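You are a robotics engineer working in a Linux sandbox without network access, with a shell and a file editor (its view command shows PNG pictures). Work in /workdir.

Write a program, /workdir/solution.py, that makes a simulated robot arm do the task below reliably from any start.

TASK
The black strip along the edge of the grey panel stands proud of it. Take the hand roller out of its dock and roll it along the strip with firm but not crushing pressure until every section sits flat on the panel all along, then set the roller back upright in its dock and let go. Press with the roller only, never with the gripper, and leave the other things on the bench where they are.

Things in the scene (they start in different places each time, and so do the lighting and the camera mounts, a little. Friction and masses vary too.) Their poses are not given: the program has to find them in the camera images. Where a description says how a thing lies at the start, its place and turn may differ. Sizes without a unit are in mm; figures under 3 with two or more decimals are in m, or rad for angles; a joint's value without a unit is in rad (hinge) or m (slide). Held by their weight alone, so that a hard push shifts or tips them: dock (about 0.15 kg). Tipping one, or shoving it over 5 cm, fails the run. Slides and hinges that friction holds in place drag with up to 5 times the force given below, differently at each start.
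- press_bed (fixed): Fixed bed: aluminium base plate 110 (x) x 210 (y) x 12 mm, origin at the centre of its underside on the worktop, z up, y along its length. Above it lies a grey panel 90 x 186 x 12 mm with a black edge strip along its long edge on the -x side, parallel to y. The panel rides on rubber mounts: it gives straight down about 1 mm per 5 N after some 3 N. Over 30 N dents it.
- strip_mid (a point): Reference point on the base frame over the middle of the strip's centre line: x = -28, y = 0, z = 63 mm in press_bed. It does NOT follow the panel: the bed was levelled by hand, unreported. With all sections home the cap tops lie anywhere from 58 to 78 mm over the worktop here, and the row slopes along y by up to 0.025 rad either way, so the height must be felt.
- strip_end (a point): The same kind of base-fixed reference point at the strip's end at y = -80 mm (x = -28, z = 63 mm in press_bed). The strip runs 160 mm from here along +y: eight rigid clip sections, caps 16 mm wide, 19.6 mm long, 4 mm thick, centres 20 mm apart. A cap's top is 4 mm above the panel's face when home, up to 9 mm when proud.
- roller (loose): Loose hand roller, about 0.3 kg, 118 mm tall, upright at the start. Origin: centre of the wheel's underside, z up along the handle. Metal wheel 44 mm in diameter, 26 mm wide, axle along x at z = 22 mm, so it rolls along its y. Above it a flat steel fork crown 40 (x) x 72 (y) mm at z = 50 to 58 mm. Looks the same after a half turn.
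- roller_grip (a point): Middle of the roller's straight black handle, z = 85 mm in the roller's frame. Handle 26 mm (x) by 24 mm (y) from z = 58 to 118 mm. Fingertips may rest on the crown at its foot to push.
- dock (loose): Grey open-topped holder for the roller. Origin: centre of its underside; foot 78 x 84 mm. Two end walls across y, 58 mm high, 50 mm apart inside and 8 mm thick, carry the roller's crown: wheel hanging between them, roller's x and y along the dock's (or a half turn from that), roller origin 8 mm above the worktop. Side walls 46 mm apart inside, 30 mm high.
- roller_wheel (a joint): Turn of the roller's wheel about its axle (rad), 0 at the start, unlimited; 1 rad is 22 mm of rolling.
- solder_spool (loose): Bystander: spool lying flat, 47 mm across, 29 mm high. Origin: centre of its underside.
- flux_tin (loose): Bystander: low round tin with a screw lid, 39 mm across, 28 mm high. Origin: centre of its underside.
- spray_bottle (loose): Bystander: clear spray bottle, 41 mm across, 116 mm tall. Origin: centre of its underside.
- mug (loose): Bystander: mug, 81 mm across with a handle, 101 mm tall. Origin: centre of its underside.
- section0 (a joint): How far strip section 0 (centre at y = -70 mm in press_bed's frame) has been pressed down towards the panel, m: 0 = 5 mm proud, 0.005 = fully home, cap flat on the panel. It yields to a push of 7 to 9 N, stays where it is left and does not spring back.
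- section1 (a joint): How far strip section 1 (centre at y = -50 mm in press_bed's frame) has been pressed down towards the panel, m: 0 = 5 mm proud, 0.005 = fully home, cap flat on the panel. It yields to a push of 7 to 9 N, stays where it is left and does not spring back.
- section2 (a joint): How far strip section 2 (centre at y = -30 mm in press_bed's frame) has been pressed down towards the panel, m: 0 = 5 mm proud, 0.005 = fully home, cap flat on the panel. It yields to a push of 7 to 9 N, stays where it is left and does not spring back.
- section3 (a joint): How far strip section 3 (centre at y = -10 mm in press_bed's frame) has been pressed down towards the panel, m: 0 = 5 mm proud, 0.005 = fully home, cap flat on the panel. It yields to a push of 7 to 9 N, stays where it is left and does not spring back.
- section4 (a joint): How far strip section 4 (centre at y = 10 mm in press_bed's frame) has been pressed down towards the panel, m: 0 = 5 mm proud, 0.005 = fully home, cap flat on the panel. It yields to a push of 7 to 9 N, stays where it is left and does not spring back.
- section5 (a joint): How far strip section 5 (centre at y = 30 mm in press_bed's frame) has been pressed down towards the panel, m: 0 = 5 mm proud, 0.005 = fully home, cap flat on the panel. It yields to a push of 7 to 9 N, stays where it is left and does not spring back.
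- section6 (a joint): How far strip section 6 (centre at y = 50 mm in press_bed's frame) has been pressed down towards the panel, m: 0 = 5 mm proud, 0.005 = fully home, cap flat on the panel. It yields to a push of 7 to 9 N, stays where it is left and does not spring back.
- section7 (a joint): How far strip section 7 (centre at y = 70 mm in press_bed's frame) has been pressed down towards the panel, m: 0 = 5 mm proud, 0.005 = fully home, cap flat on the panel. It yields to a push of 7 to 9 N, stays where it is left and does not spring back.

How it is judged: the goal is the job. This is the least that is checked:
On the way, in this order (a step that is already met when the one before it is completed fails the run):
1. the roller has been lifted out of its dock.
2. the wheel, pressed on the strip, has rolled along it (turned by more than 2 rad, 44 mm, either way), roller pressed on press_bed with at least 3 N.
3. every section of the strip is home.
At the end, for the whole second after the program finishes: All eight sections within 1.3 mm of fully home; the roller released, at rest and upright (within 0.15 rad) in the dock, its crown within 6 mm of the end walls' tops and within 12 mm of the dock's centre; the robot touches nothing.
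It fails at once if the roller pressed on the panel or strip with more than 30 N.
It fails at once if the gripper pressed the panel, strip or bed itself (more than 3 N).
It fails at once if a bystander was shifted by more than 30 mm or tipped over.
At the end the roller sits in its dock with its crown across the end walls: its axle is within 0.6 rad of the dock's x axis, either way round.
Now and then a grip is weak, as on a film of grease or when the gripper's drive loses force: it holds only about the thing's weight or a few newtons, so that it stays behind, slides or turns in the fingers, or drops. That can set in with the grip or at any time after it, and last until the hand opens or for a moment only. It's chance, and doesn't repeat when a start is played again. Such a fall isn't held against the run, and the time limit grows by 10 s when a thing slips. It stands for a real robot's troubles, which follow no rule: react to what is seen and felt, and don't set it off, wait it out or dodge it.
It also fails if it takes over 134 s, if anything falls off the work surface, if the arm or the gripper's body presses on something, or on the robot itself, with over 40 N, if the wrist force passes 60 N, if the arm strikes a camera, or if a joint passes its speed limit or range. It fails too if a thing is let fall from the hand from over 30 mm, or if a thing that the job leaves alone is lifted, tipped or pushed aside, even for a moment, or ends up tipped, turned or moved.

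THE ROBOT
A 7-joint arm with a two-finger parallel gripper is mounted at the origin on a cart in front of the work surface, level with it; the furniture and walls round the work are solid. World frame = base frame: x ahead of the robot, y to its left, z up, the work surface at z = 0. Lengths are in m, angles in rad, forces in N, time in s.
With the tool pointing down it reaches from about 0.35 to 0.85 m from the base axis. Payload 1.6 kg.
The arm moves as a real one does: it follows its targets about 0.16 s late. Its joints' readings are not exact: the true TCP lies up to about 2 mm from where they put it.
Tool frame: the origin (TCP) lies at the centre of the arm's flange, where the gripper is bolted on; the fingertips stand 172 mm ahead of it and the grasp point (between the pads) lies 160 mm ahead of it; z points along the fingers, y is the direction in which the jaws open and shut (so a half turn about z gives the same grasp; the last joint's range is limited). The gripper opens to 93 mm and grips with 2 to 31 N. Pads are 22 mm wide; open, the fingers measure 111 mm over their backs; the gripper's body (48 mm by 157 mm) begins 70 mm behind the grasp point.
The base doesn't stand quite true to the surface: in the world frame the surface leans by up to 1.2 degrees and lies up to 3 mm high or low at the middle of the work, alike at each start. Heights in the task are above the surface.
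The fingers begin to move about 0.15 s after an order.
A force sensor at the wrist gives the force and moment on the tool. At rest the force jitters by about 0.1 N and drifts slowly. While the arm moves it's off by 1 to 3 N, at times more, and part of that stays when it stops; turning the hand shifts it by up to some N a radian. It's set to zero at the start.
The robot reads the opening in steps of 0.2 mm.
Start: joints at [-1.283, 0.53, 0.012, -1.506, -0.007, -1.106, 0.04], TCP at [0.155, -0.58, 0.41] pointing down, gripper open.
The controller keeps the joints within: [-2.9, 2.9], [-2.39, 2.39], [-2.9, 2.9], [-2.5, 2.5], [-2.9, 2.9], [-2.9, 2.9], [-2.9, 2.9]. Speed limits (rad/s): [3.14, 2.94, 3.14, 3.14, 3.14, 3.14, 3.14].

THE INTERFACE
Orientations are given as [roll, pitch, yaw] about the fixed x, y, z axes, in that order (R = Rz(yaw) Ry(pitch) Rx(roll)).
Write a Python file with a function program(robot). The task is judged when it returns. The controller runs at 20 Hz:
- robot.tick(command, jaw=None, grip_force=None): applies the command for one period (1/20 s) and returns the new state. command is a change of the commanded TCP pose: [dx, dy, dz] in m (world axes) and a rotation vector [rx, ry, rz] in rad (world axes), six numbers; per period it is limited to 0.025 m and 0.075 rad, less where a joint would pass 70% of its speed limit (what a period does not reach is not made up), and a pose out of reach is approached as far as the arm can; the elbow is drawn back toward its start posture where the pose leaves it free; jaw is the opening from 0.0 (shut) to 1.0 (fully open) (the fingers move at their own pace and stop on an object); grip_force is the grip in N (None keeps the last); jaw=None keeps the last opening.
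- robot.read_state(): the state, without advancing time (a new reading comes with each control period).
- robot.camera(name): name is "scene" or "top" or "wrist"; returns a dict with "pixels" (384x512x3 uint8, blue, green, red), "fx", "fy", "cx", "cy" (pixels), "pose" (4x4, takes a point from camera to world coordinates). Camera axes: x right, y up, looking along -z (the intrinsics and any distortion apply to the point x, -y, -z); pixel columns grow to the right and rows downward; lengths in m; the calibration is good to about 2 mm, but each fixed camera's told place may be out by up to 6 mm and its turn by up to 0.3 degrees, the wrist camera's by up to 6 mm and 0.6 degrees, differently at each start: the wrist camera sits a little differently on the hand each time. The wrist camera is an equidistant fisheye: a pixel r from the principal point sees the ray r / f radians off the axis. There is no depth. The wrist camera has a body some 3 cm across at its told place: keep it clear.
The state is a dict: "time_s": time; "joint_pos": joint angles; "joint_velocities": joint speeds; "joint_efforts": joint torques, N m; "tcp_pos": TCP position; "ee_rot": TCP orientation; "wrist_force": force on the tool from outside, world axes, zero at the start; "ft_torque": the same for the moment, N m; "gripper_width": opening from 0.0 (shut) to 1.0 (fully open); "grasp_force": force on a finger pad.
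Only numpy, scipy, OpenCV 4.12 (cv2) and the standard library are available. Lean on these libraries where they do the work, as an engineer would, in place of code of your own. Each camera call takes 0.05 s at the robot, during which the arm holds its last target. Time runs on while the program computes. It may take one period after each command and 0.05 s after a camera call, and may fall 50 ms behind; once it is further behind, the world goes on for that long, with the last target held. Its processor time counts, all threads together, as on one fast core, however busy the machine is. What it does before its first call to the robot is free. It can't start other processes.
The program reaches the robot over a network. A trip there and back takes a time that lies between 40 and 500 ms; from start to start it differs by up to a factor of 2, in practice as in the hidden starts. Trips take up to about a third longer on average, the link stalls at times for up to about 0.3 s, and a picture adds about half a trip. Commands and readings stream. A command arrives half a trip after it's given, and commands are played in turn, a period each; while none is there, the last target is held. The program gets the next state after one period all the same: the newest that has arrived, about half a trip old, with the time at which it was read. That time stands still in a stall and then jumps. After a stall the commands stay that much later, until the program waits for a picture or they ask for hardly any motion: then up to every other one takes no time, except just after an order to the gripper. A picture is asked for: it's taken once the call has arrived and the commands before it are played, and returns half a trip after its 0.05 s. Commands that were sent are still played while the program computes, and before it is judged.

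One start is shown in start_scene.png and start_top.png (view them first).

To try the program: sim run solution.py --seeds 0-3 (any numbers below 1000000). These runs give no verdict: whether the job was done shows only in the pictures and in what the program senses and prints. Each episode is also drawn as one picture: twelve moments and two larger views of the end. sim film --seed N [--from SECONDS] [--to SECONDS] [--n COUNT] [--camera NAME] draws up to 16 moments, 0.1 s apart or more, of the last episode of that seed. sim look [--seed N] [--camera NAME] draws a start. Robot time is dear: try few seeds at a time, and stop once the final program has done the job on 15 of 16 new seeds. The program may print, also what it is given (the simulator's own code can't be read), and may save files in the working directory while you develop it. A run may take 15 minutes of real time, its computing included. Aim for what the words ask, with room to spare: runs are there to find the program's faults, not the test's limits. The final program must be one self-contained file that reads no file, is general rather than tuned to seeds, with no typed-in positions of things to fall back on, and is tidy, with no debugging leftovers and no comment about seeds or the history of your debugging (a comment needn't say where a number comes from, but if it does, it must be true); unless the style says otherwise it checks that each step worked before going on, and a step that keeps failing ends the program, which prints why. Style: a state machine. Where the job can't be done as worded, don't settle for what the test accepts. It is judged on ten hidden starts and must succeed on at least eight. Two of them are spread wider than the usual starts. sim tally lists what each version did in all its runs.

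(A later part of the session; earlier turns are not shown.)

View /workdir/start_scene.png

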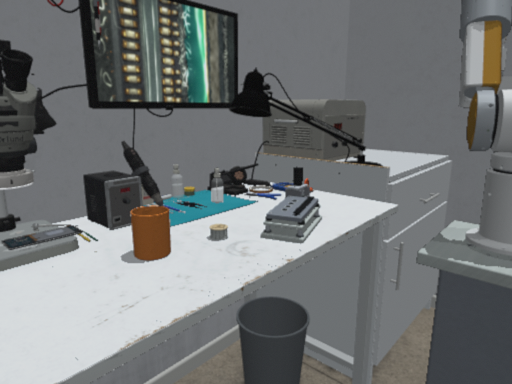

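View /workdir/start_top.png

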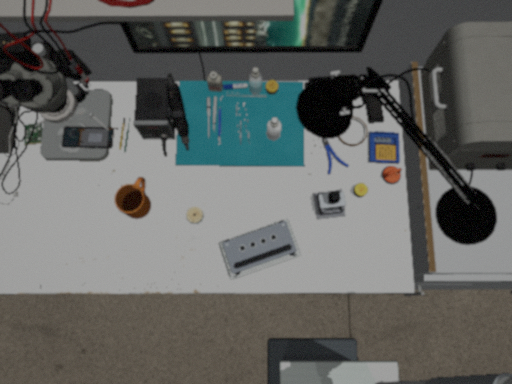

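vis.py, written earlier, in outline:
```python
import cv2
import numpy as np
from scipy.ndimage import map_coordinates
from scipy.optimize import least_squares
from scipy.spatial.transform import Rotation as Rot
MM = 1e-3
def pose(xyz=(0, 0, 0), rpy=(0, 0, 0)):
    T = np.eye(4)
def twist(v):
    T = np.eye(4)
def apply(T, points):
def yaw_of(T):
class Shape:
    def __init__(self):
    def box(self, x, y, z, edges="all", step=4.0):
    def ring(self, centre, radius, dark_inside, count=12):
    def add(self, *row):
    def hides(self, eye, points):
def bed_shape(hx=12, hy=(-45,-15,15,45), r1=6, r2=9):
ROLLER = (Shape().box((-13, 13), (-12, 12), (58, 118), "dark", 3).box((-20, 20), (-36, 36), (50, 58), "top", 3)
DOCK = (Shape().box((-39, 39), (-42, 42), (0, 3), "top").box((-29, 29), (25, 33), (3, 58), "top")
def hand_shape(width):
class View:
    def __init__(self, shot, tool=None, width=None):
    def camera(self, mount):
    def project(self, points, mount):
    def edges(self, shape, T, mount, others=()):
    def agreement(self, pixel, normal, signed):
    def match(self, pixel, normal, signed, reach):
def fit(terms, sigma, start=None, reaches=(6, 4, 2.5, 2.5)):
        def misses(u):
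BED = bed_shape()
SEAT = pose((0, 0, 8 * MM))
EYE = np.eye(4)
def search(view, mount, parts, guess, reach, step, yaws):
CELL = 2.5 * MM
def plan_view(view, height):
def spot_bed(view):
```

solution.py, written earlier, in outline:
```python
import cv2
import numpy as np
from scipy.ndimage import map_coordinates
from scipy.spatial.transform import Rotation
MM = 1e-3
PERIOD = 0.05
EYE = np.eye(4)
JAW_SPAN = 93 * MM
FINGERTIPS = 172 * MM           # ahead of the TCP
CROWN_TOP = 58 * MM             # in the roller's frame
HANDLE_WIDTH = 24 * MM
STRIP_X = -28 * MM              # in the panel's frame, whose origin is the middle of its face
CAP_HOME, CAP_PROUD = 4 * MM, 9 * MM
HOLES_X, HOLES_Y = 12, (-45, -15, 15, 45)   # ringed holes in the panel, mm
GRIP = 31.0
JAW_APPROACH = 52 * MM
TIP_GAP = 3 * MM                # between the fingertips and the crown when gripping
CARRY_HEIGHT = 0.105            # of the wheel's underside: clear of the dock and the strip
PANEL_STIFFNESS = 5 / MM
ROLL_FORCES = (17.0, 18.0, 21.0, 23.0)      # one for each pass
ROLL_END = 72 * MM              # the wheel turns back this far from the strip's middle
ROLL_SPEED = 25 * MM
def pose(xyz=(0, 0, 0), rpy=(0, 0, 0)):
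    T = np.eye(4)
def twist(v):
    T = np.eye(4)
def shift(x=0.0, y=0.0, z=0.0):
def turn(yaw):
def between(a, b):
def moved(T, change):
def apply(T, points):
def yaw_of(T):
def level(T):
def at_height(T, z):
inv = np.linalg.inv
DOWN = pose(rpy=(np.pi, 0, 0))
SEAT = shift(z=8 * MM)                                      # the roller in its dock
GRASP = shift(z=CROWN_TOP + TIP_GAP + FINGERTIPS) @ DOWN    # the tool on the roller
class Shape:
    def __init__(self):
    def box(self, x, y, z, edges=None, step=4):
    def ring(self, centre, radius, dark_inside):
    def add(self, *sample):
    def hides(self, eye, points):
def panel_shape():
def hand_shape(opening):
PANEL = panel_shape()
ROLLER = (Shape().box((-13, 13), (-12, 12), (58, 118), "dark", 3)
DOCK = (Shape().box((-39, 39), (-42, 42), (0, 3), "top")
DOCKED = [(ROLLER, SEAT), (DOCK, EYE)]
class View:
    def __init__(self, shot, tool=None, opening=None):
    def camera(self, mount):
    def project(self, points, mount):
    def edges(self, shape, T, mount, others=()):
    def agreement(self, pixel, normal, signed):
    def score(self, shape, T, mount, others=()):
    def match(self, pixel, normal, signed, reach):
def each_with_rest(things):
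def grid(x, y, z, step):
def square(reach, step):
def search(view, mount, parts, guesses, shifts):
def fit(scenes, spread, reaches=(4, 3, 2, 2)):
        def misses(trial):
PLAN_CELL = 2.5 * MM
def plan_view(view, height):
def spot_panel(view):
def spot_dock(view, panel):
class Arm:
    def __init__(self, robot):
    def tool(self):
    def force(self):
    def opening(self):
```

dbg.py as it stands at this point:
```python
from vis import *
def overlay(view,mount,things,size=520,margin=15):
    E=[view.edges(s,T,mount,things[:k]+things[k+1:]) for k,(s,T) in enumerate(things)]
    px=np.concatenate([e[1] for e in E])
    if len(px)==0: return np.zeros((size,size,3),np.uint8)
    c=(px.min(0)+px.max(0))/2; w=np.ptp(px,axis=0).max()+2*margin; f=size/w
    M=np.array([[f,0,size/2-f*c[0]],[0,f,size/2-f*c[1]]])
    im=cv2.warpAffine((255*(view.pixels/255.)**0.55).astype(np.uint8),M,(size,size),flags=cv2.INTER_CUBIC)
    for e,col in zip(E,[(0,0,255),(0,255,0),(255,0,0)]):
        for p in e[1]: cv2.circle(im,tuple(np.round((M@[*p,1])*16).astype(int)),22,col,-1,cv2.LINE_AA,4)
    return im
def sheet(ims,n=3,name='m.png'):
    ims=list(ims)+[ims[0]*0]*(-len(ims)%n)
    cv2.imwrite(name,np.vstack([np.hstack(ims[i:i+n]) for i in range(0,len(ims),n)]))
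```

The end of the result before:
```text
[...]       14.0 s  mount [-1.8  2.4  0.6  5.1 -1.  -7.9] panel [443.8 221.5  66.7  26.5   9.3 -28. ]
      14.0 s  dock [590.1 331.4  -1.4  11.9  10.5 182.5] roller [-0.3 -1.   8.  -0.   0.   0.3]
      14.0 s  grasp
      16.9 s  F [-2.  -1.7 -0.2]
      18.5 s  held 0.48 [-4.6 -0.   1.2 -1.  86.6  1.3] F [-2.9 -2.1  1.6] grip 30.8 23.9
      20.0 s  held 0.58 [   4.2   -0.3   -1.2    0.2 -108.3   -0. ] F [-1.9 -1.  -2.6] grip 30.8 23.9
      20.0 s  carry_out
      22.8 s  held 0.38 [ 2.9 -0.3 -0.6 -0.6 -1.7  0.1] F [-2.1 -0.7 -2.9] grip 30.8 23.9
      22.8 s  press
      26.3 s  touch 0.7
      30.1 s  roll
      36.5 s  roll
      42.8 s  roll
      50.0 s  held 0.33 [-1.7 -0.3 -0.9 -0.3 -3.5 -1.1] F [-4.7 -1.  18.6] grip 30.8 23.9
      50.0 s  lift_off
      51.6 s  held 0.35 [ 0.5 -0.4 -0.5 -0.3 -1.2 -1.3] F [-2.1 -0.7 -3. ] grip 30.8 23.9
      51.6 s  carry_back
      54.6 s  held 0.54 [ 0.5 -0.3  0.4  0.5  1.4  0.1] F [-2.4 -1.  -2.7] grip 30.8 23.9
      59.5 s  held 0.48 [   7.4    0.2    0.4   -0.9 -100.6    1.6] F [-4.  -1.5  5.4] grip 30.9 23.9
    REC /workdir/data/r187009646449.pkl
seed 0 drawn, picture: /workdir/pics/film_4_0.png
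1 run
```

```bash
cd /workdir; cat > plot.py <<'E'
import pickle,sys,numpy as np,cv2
def plot(seed,t0=0,t1=200,name='p.png'):
    d=pickle.load(open(f'data/s{seed}.pkl','rb'));L=[l for l in d['log'] if t0<=l[2]['time_s']<=t1]
    t=np.array([l[2]['time_s'] for l in L]);F=np.array([l[2]['wrist_force'] for l in L]);P=np.array([l[2]['tcp_pos'] for l in L]);C=np.array([l[3][:3,3] for l in L]);M=np.array([l[2]['ft_torque'] for l in L])
    rows=[('F',F),('M',M),('z cmd,meas',np.c_[C[:,2],P[:,2]]*1e3),('meas-cmd',np.clip((P-C)*1e3,-5,5)),('grip,width',np.array([[l[2]['grasp_force'],l[2]['gripper_width']*93] for l in L]))]
    W,H=1600,270;im=np.full((H*len(rows),W,3),255,np.uint8)
    X=lambda a:(60+(a-t[0])/(t[-1]-t[0])*(W-70))
    for k,(n,Y) in enumerate(rows):
        lo,hi=Y.min(),Y.max()+1e-6;yy=lambda v:k*H+H-15-(v-lo)/(hi-lo)*(H-30)
        for v in np.linspace(lo,hi,6): cv2.line(im,(60,int(yy(v))),(W,int(yy(v))),(220,)*3);cv2.putText(im,'%.2f'%v,(0,int(yy(v))),0,.45,(0,0,0))
        for j in range(Y.shape[1]): cv2.polylines(im,[np.c_[X(t),yy(Y[:,j])].astype(np.int32)],False,[(0,0,255),(0,160,0),(255,0,0)][j],1,cv2.LINE_AA)
        cv2.putText(im,n,(70,k*H+20),0,.6,(0,0,0))
    for a in np.arange(np.ceil(t[0]),t[-1],max(1,int((t[-1]-t[0])/25))): cv2.putText(im,'%d'%a,(int(X(a)),H),0,.45,(0,0,0))
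    for a,s in d['says']:
        if t[0]<=a<=t[-1] and ' ' not in s: cv2.line(im,(int(X(a)),0),(int(X(a)),len(im)),(180,)*3);cv2.putText(im,s,(int(X(a)),H+40),0,.45,(0,0,0))
    cv2.imwrite(name,im)
if __name__=='__main__': plot(sys.argv[1],*map(float,sys.argv[2:]))
E
python3 plot.py 0 23 51; python3 -c "
import cv2,numpy as np,pickle
pics=pickle.load(open('data/s0.pkl','rb'))['pics']
c=[(255*(p[1]['pixels']/255.)**0.7).astype(np.uint8) for p in pics[1:]];c+=[c[0]*0]*(-len(c)%3)
cv2.imwrite('m.png',np.vstack([np.hstack(c[i:i+3]) for i in range(0,len(c),3)]))
"
```

View /workdir/p.png

View /workdir/m.png

View /workdir/pics/film_4_0.png

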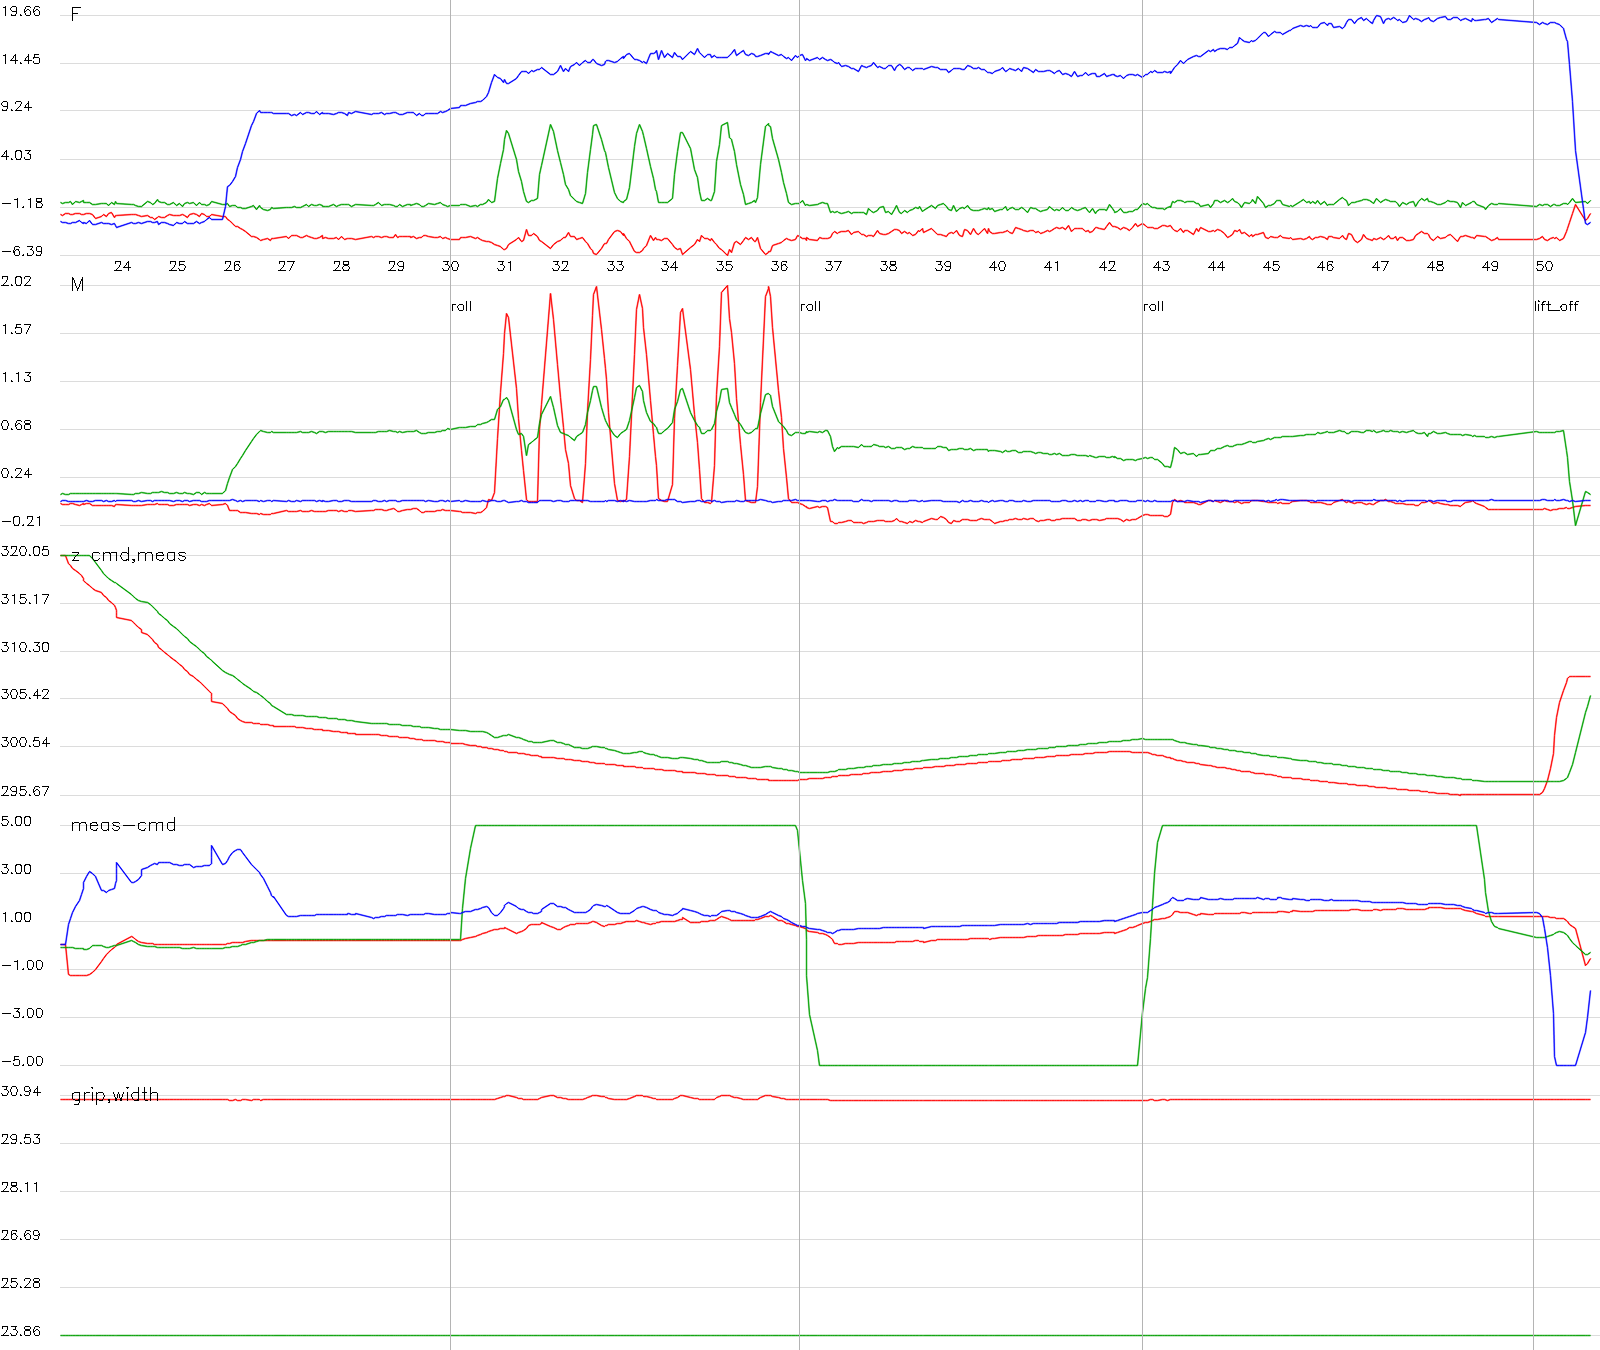

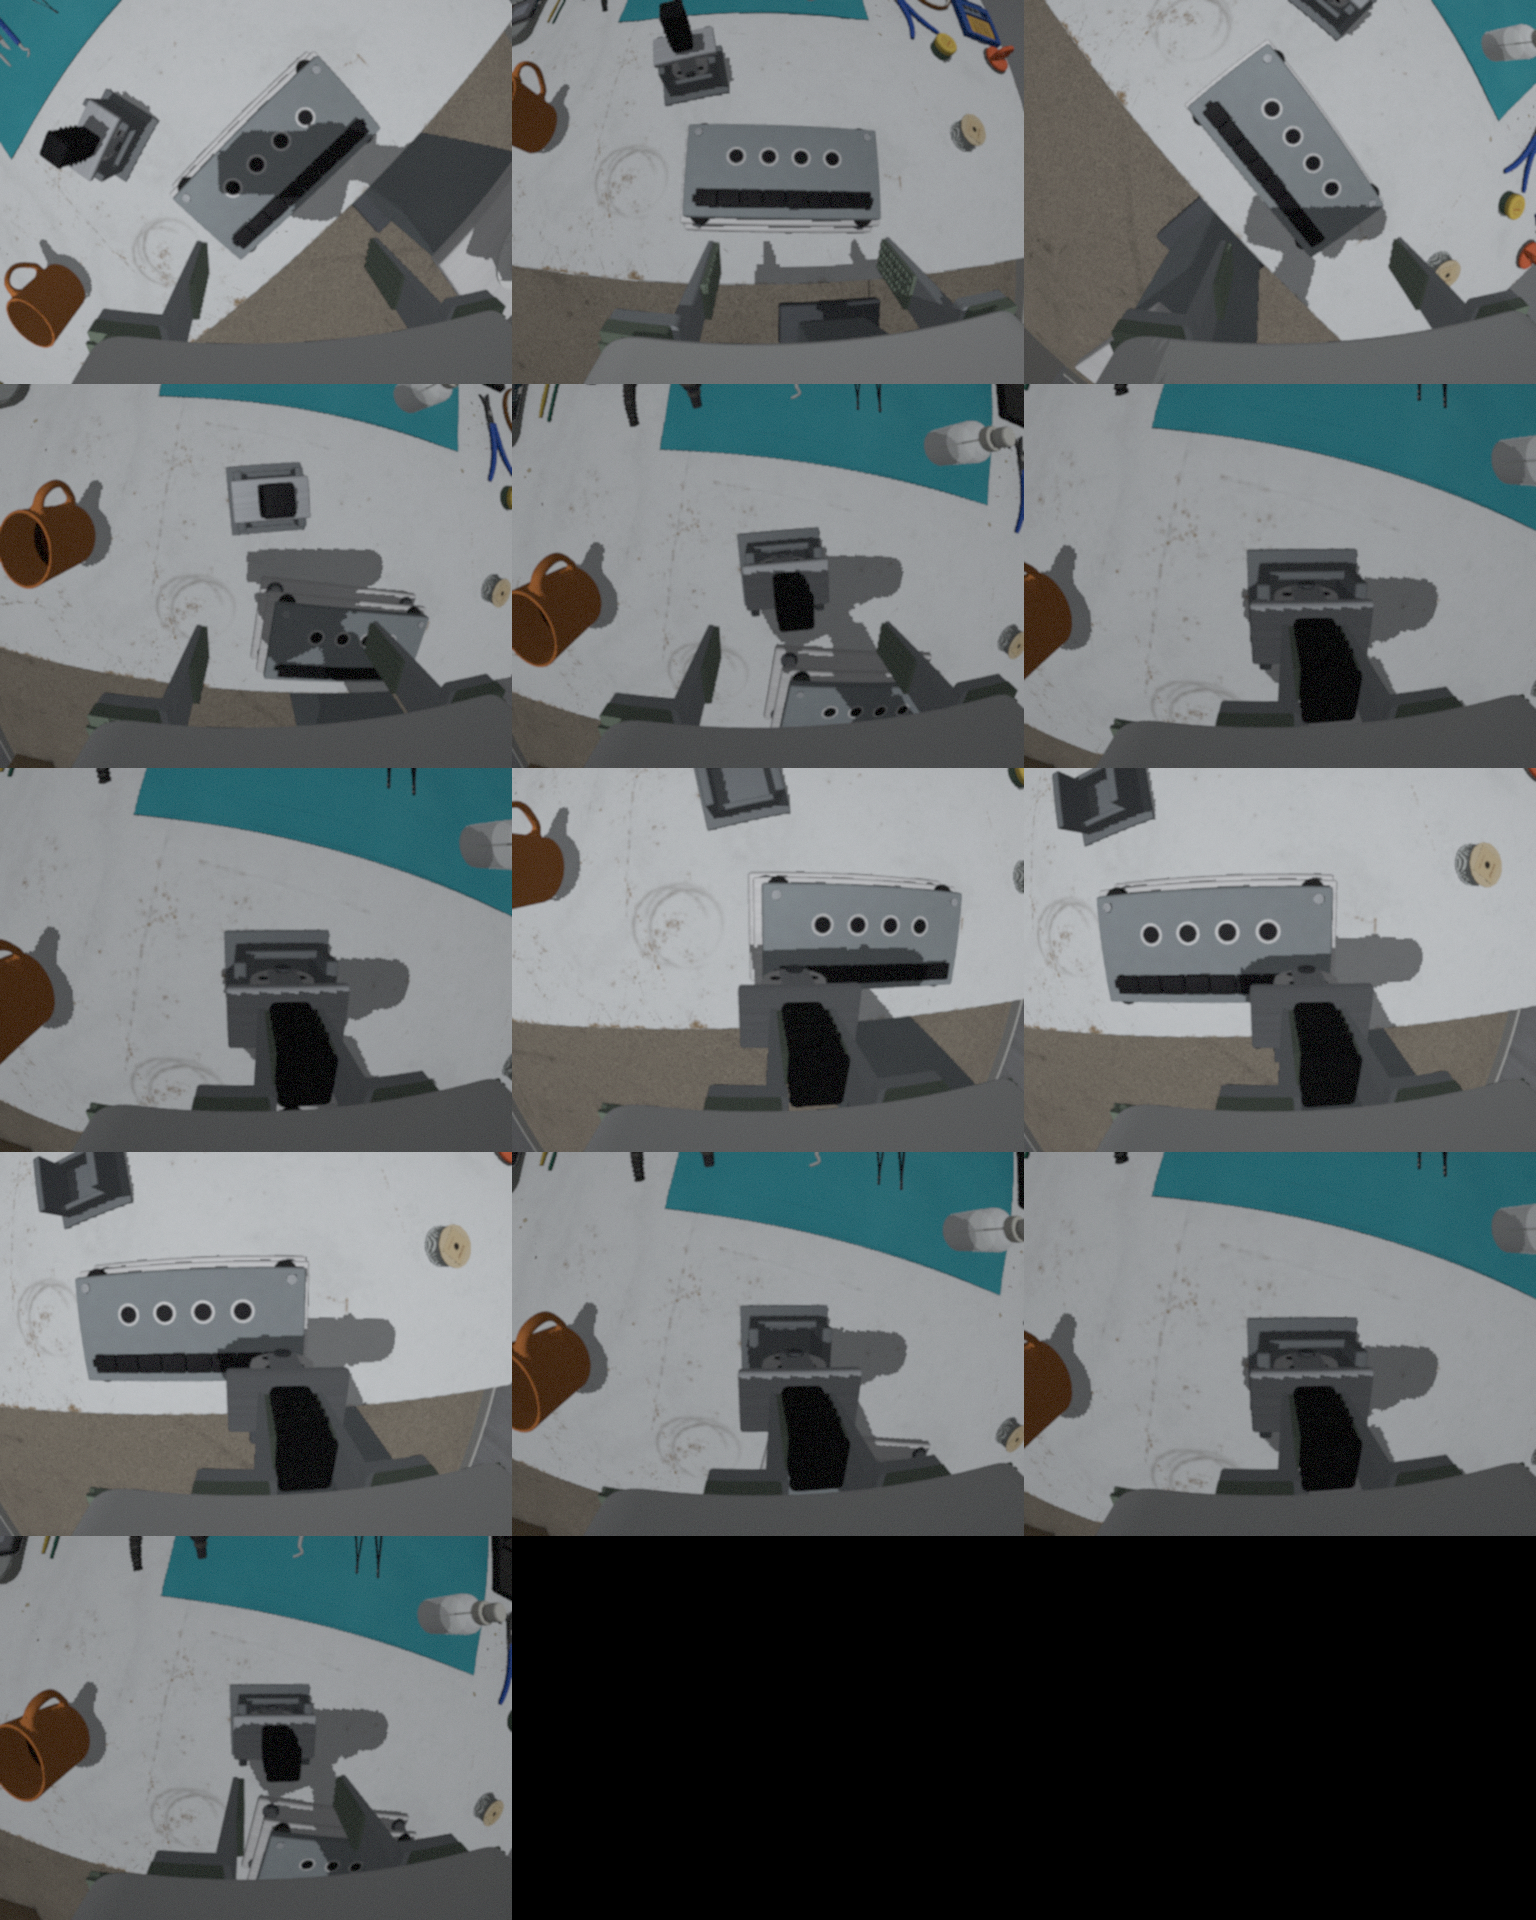

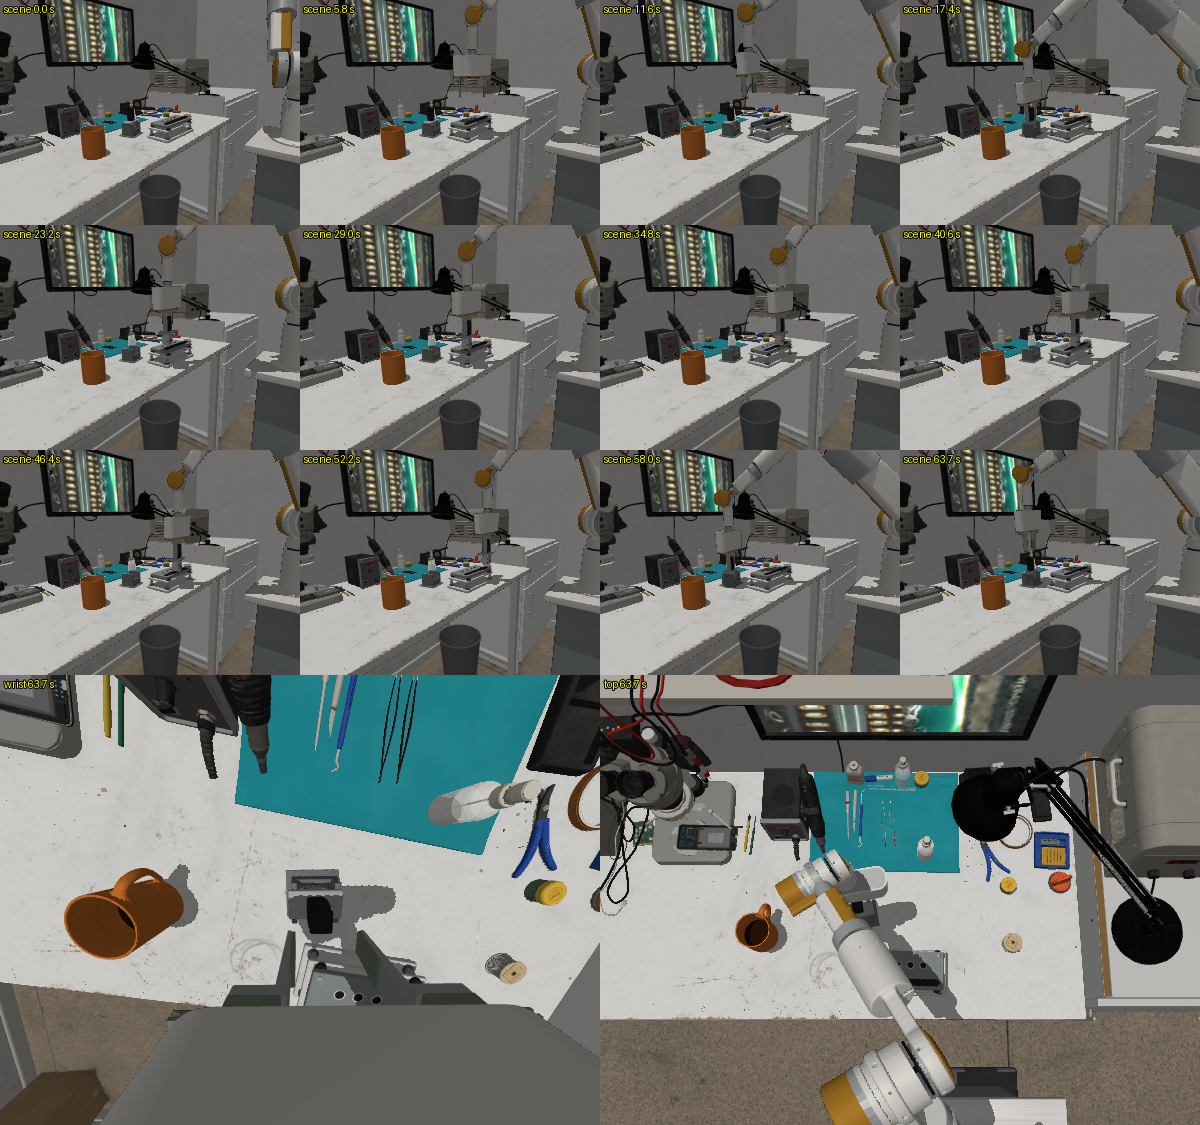

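```bash
cd /workdir; sed -i 's/from vis import/from solution import/' dbg.py; cat >> dbg.py <<'E'
import pickle
np.set_printoptions(precision=3,suppress=True,linewidth=160)
def load(seed):
    d=pickle.load(open(f'data/s{seed}.pkl','rb'))
    return d,[View(c,pose(s['tcp_pos'],s['ee_rot']),s['gripper_width']*0.093) if n=='wrist' else View(c) for n,c,s in d['pics']]
E
cat > t4.py <<'E'
from dbg import *
d,V=load(0);J=d['job']
P=Shape().box((-45,45),(-93,93),(-12,0),'top',4)
R1=Shape();R2=Shape()
for y in HOLES_Y: R1.ring((12,y,0),6,True);R2.ring((12,y,0),9,False)
S=Shape().box((-36,-20),(-80,80),(-4,0),'dark',4)
def sc(x):
    m=J['mount']@twist(x[:6]);b=J['panel']@twist(x[6:12])
    return [(V[k],m,[(P,b),(R1,b@shift(x[12],0,.002+x[13])),(R2,b@shift(x[12],0,.002+x[14])),(S,b@shift(0,0,.008+x[15]))]) for k in (1,2,3)]
x=fit(sc,[.003]*3+[.005]*3+[.01]*3+[.02]*3+[.005]*4,(3,3,2,2,2,2));print(x*1e3)
ims=[overlay(v,m,t[:3],780) for v,m,t in sc(x)[1:]]
for k in (6,7,8,9,11,12): ims.append(overlay(V[k],J['mount'],[(ROLLER,V[k].tool@inv(GRASP))],780,30))
sheet(ims,2)
E
python3 t4.py
```

View /workdir/m.png

```text
[ 0.211  0.043 -0.196 -0.292  1.198 -2.641 -0.07   0.142 -0.385  0.415  3.474 -2.473 -0.175  0.865  1.148  0.715]
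```

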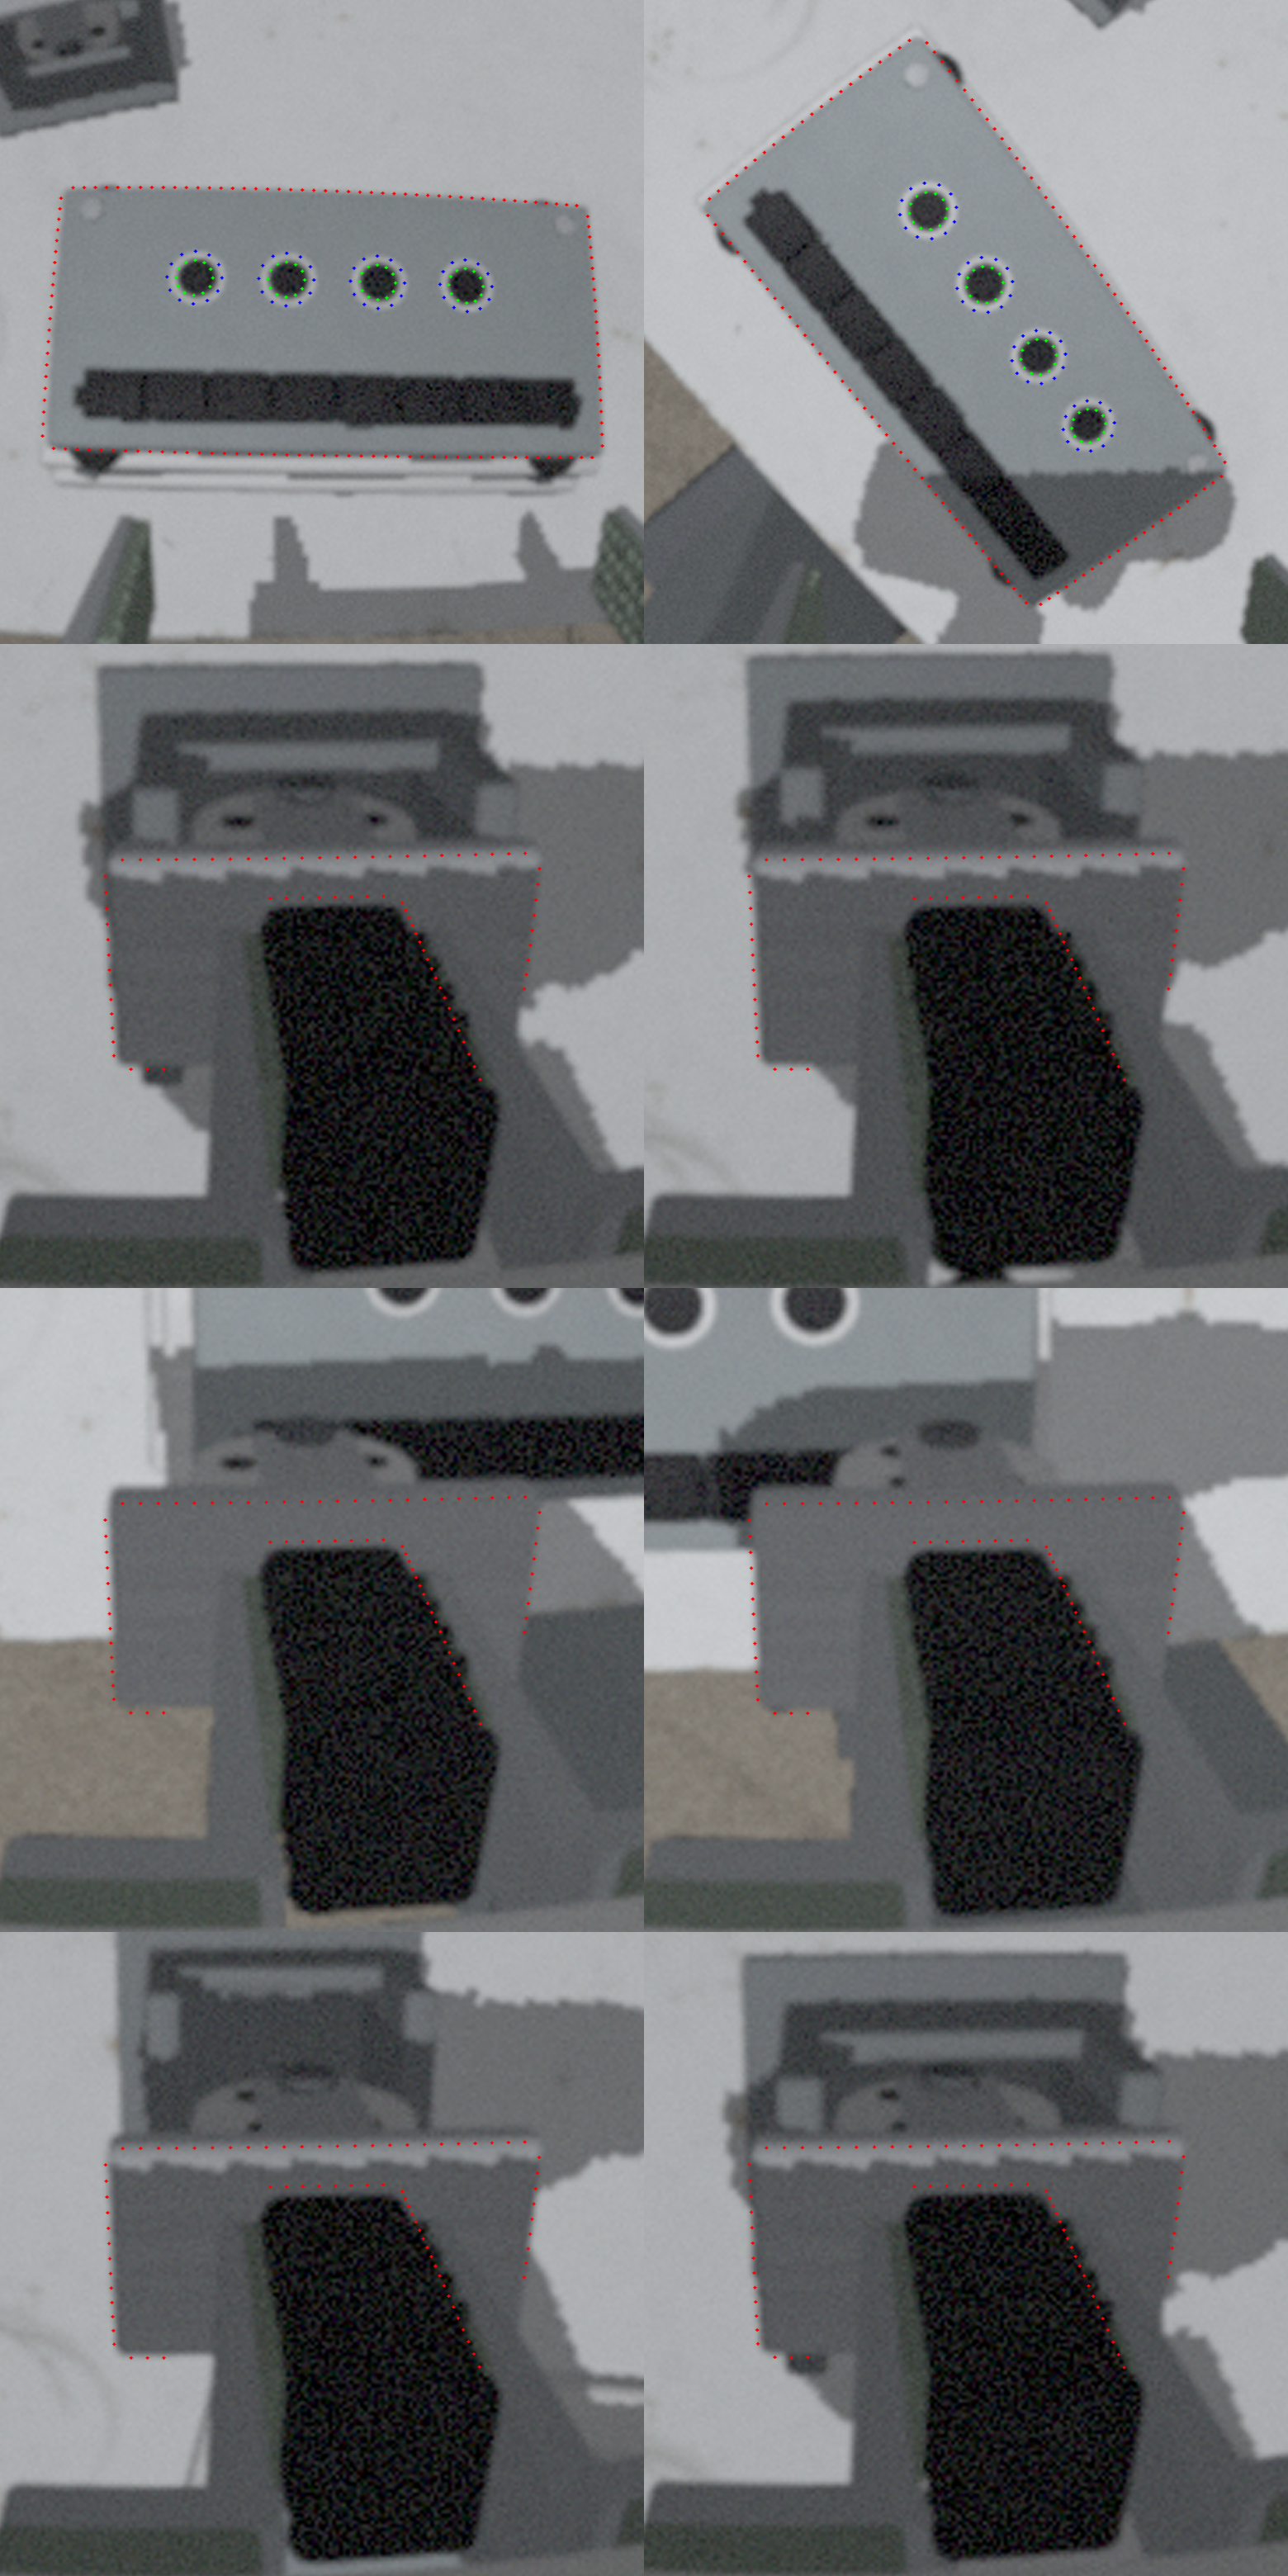

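```bash
cd /workdir; cat > t5.py <<'E'
from dbg import *
import copy
d,V=load(0);J=d['job']
log,pics=pickle.load(open('data/p1.pkl','rb'))
W=[View(c,pose(s['tcp_pos'],s['ee_rot']),s['gripper_width']*0.093) if n=='wrist' else View(c) for n,c,s in pics]
P=Shape().box((-45,45),(-93,93),(-12,0),'top',4)
R1=Shape()
for y in HOLES_Y: R1.ring((12,y,0),6,True).ring((12,y,0),9,False)
def fo(v,k): v=copy.copy(v);v.focal=v.focal*(1+k);return v
for name,vs,fs in (('3',V[1:4],1e-9),('3f',V[1:4],.01),('all',V[1:4]+W[2:6]+[V[8],V[10]],1e-9),('allf',V[1:4]+W[2:6]+[V[8],V[10]],.01)):
  def sc(x):
    m=J['mount']@twist(x[:6]);b=J['panel']@twist(x[6:12])
    return [(fo(v,x[14]),m,[(P,b),(R1,b@shift(x[12],0,.002+x[13]))]) for v in vs]
  x=fit(sc,[.003]*3+[.005]*3+[.01]*3+[.02]*3+[.005]*2+[fs],(3,3,2,2,2,2));print(name,x*1e3)
for v in V[1:4]+W[2:6]+V[8:11]:
  x=fit(lambda x:[(v,J['mount'],[(P,J['panel']@twist(x)),(R1,J['panel']@twist(x)@shift(z=.003))])],[.005]*3+[.003]*3,(3,3,2,2,2));print(v.tool[:3,3],x*1e3)
for v in V[4:6]+W[6:10]+W[12:13]+V[6:7]+V[13:]:
  for sh,T in ((ROLLER,J['roller']),(DOCK,J['dock'])):
    x=fit(lambda x:[(v,J['mount'],[(sh,T@twist(x))])],[.005]*3+[.003]*3,(2,2,2,2));print(v.tool[:3,3],x*1e3,end='')
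  print()
E
python3 t5.py
```

```text
3 [ 0.563  0.427 -1.049 -0.943  1.878 -2.34  -0.2   -0.059 -0.913  5.006 -7.242 -1.262  0.088  0.892  0.   ]
3f [ 0.556  0.419 -0.63  -0.914  1.843 -2.305 -0.202 -0.063 -0.941  5.204 -6.906 -1.27   0.088  0.903  1.633]
all [-1.208 -0.358 -0.89   1.283 -4.727  0.322 -0.055  0.305 -1.047 -0.627  1.375  2.113 -0.137  1.105  0.   ]
allf [-1.21  -0.357 -0.872  1.282 -4.736  0.328 -0.055  0.305 -1.049 -0.602  1.356  2.112 -0.136  1.105  0.074]
[0.422 0.248 0.346] [ 0.127  0.274 -0.067 -0.123  0.025  0.081]
[0.297 0.22  0.314] [-0.337 -0.663 -0.052  0.234 -0.711  0.129]
[0.425 0.189 0.346] [-0.22   0.434 -0.112  0.429  0.085  0.72 ]
[0.42  0.215 0.4  ] [ 0.201  0.995 -0.208  0.147  0.247  0.055]
[0.412 0.215 0.32 ] [ 0.27   0.401 -0.137  0.538 -0.085  0.364]
[0.412 0.215 0.32 ] [ 0.14   0.178 -0.893 -0.164  0.057 -0.144]
[0.412 0.215 0.32 ] [-0.184  0.338 -0.918  0.12  -0.219  0.234]
[0.414 0.294 0.32 ] [ 0.101  0.814 -0.626 -0.065  0.085 -0.15 ]
[0.412 0.151 0.297] [ 0.615  0.065 -3.286  0.067  0.146  0.42 ]
[0.411 0.15  0.308] [0.575 0.201 0.526 0.204 0.268 0.606]
[0.517 0.32  0.36 ] [ 0.104 -0.253 -2.643  0.123  0.406 -0.15 ][0.517 0.32  0.36 ] [ 0.03   0.156  2.881 -0.04   0.047 -0.03 ]
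[0.586 0.328 0.321] [-0.962 -0.189 -2.598  0.565  0.101  0.078][0.586 0.328 0.321] [ 0.187 -0.164  0.782  0.061 -0.283  0.136]
[0.52 0.32 0.38] [ 0.044 -0.151 -2.759  0.442  0.656 -0.154][0.52 0.32 0.38] [-0.127  0.271  2.464  0.038  0.011 -0.08 ]
[0.592 0.323 0.33 ] [-0.749 -0.073 -1.919  0.651  0.236 -0.078][0.592 0.323 0.33 ] [ 0.441 -0.205  1.953  0.205 -0.163  0.171]
[0.592 0.323 0.33 ] [ 0.534 -0.595 -1.176  0.357  0.749 -0.208][0.592 0.323 0.33 ] [-0.294 -0.017  1.247 -0.48   0.101  0.068]
[0.592 0.323 0.33 ] [-0.154  0.918 -2.224 -0.069  0.023  0.503][0.592 0.323 0.33 ] [ 0.483 -0.298  1.643 -0.075  0.131 -0.192]
[0.592 0.323 0.265] [-0.414 -0.515 -0.533  0.693 -0.122  0.295][0.592 0.323 0.265] [ 0.627 -0.892  2.893  0.177 -0.318 -0.202]
[0.59 0.33 0.24] [-0.025  0.213 -0.01   0.21   0.049 -0.308][0.59 0.33 0.24] [ 0.642 -1.057  2.533  0.28  -0.26  -0.129]
[0.59  0.33  0.329] [-0.588  0.672 -2.895  0.669  0.266  0.061][0.59  0.33  0.329] [ 0.583 -0.102  2.236 -0.07  -0.136  0.128]
```

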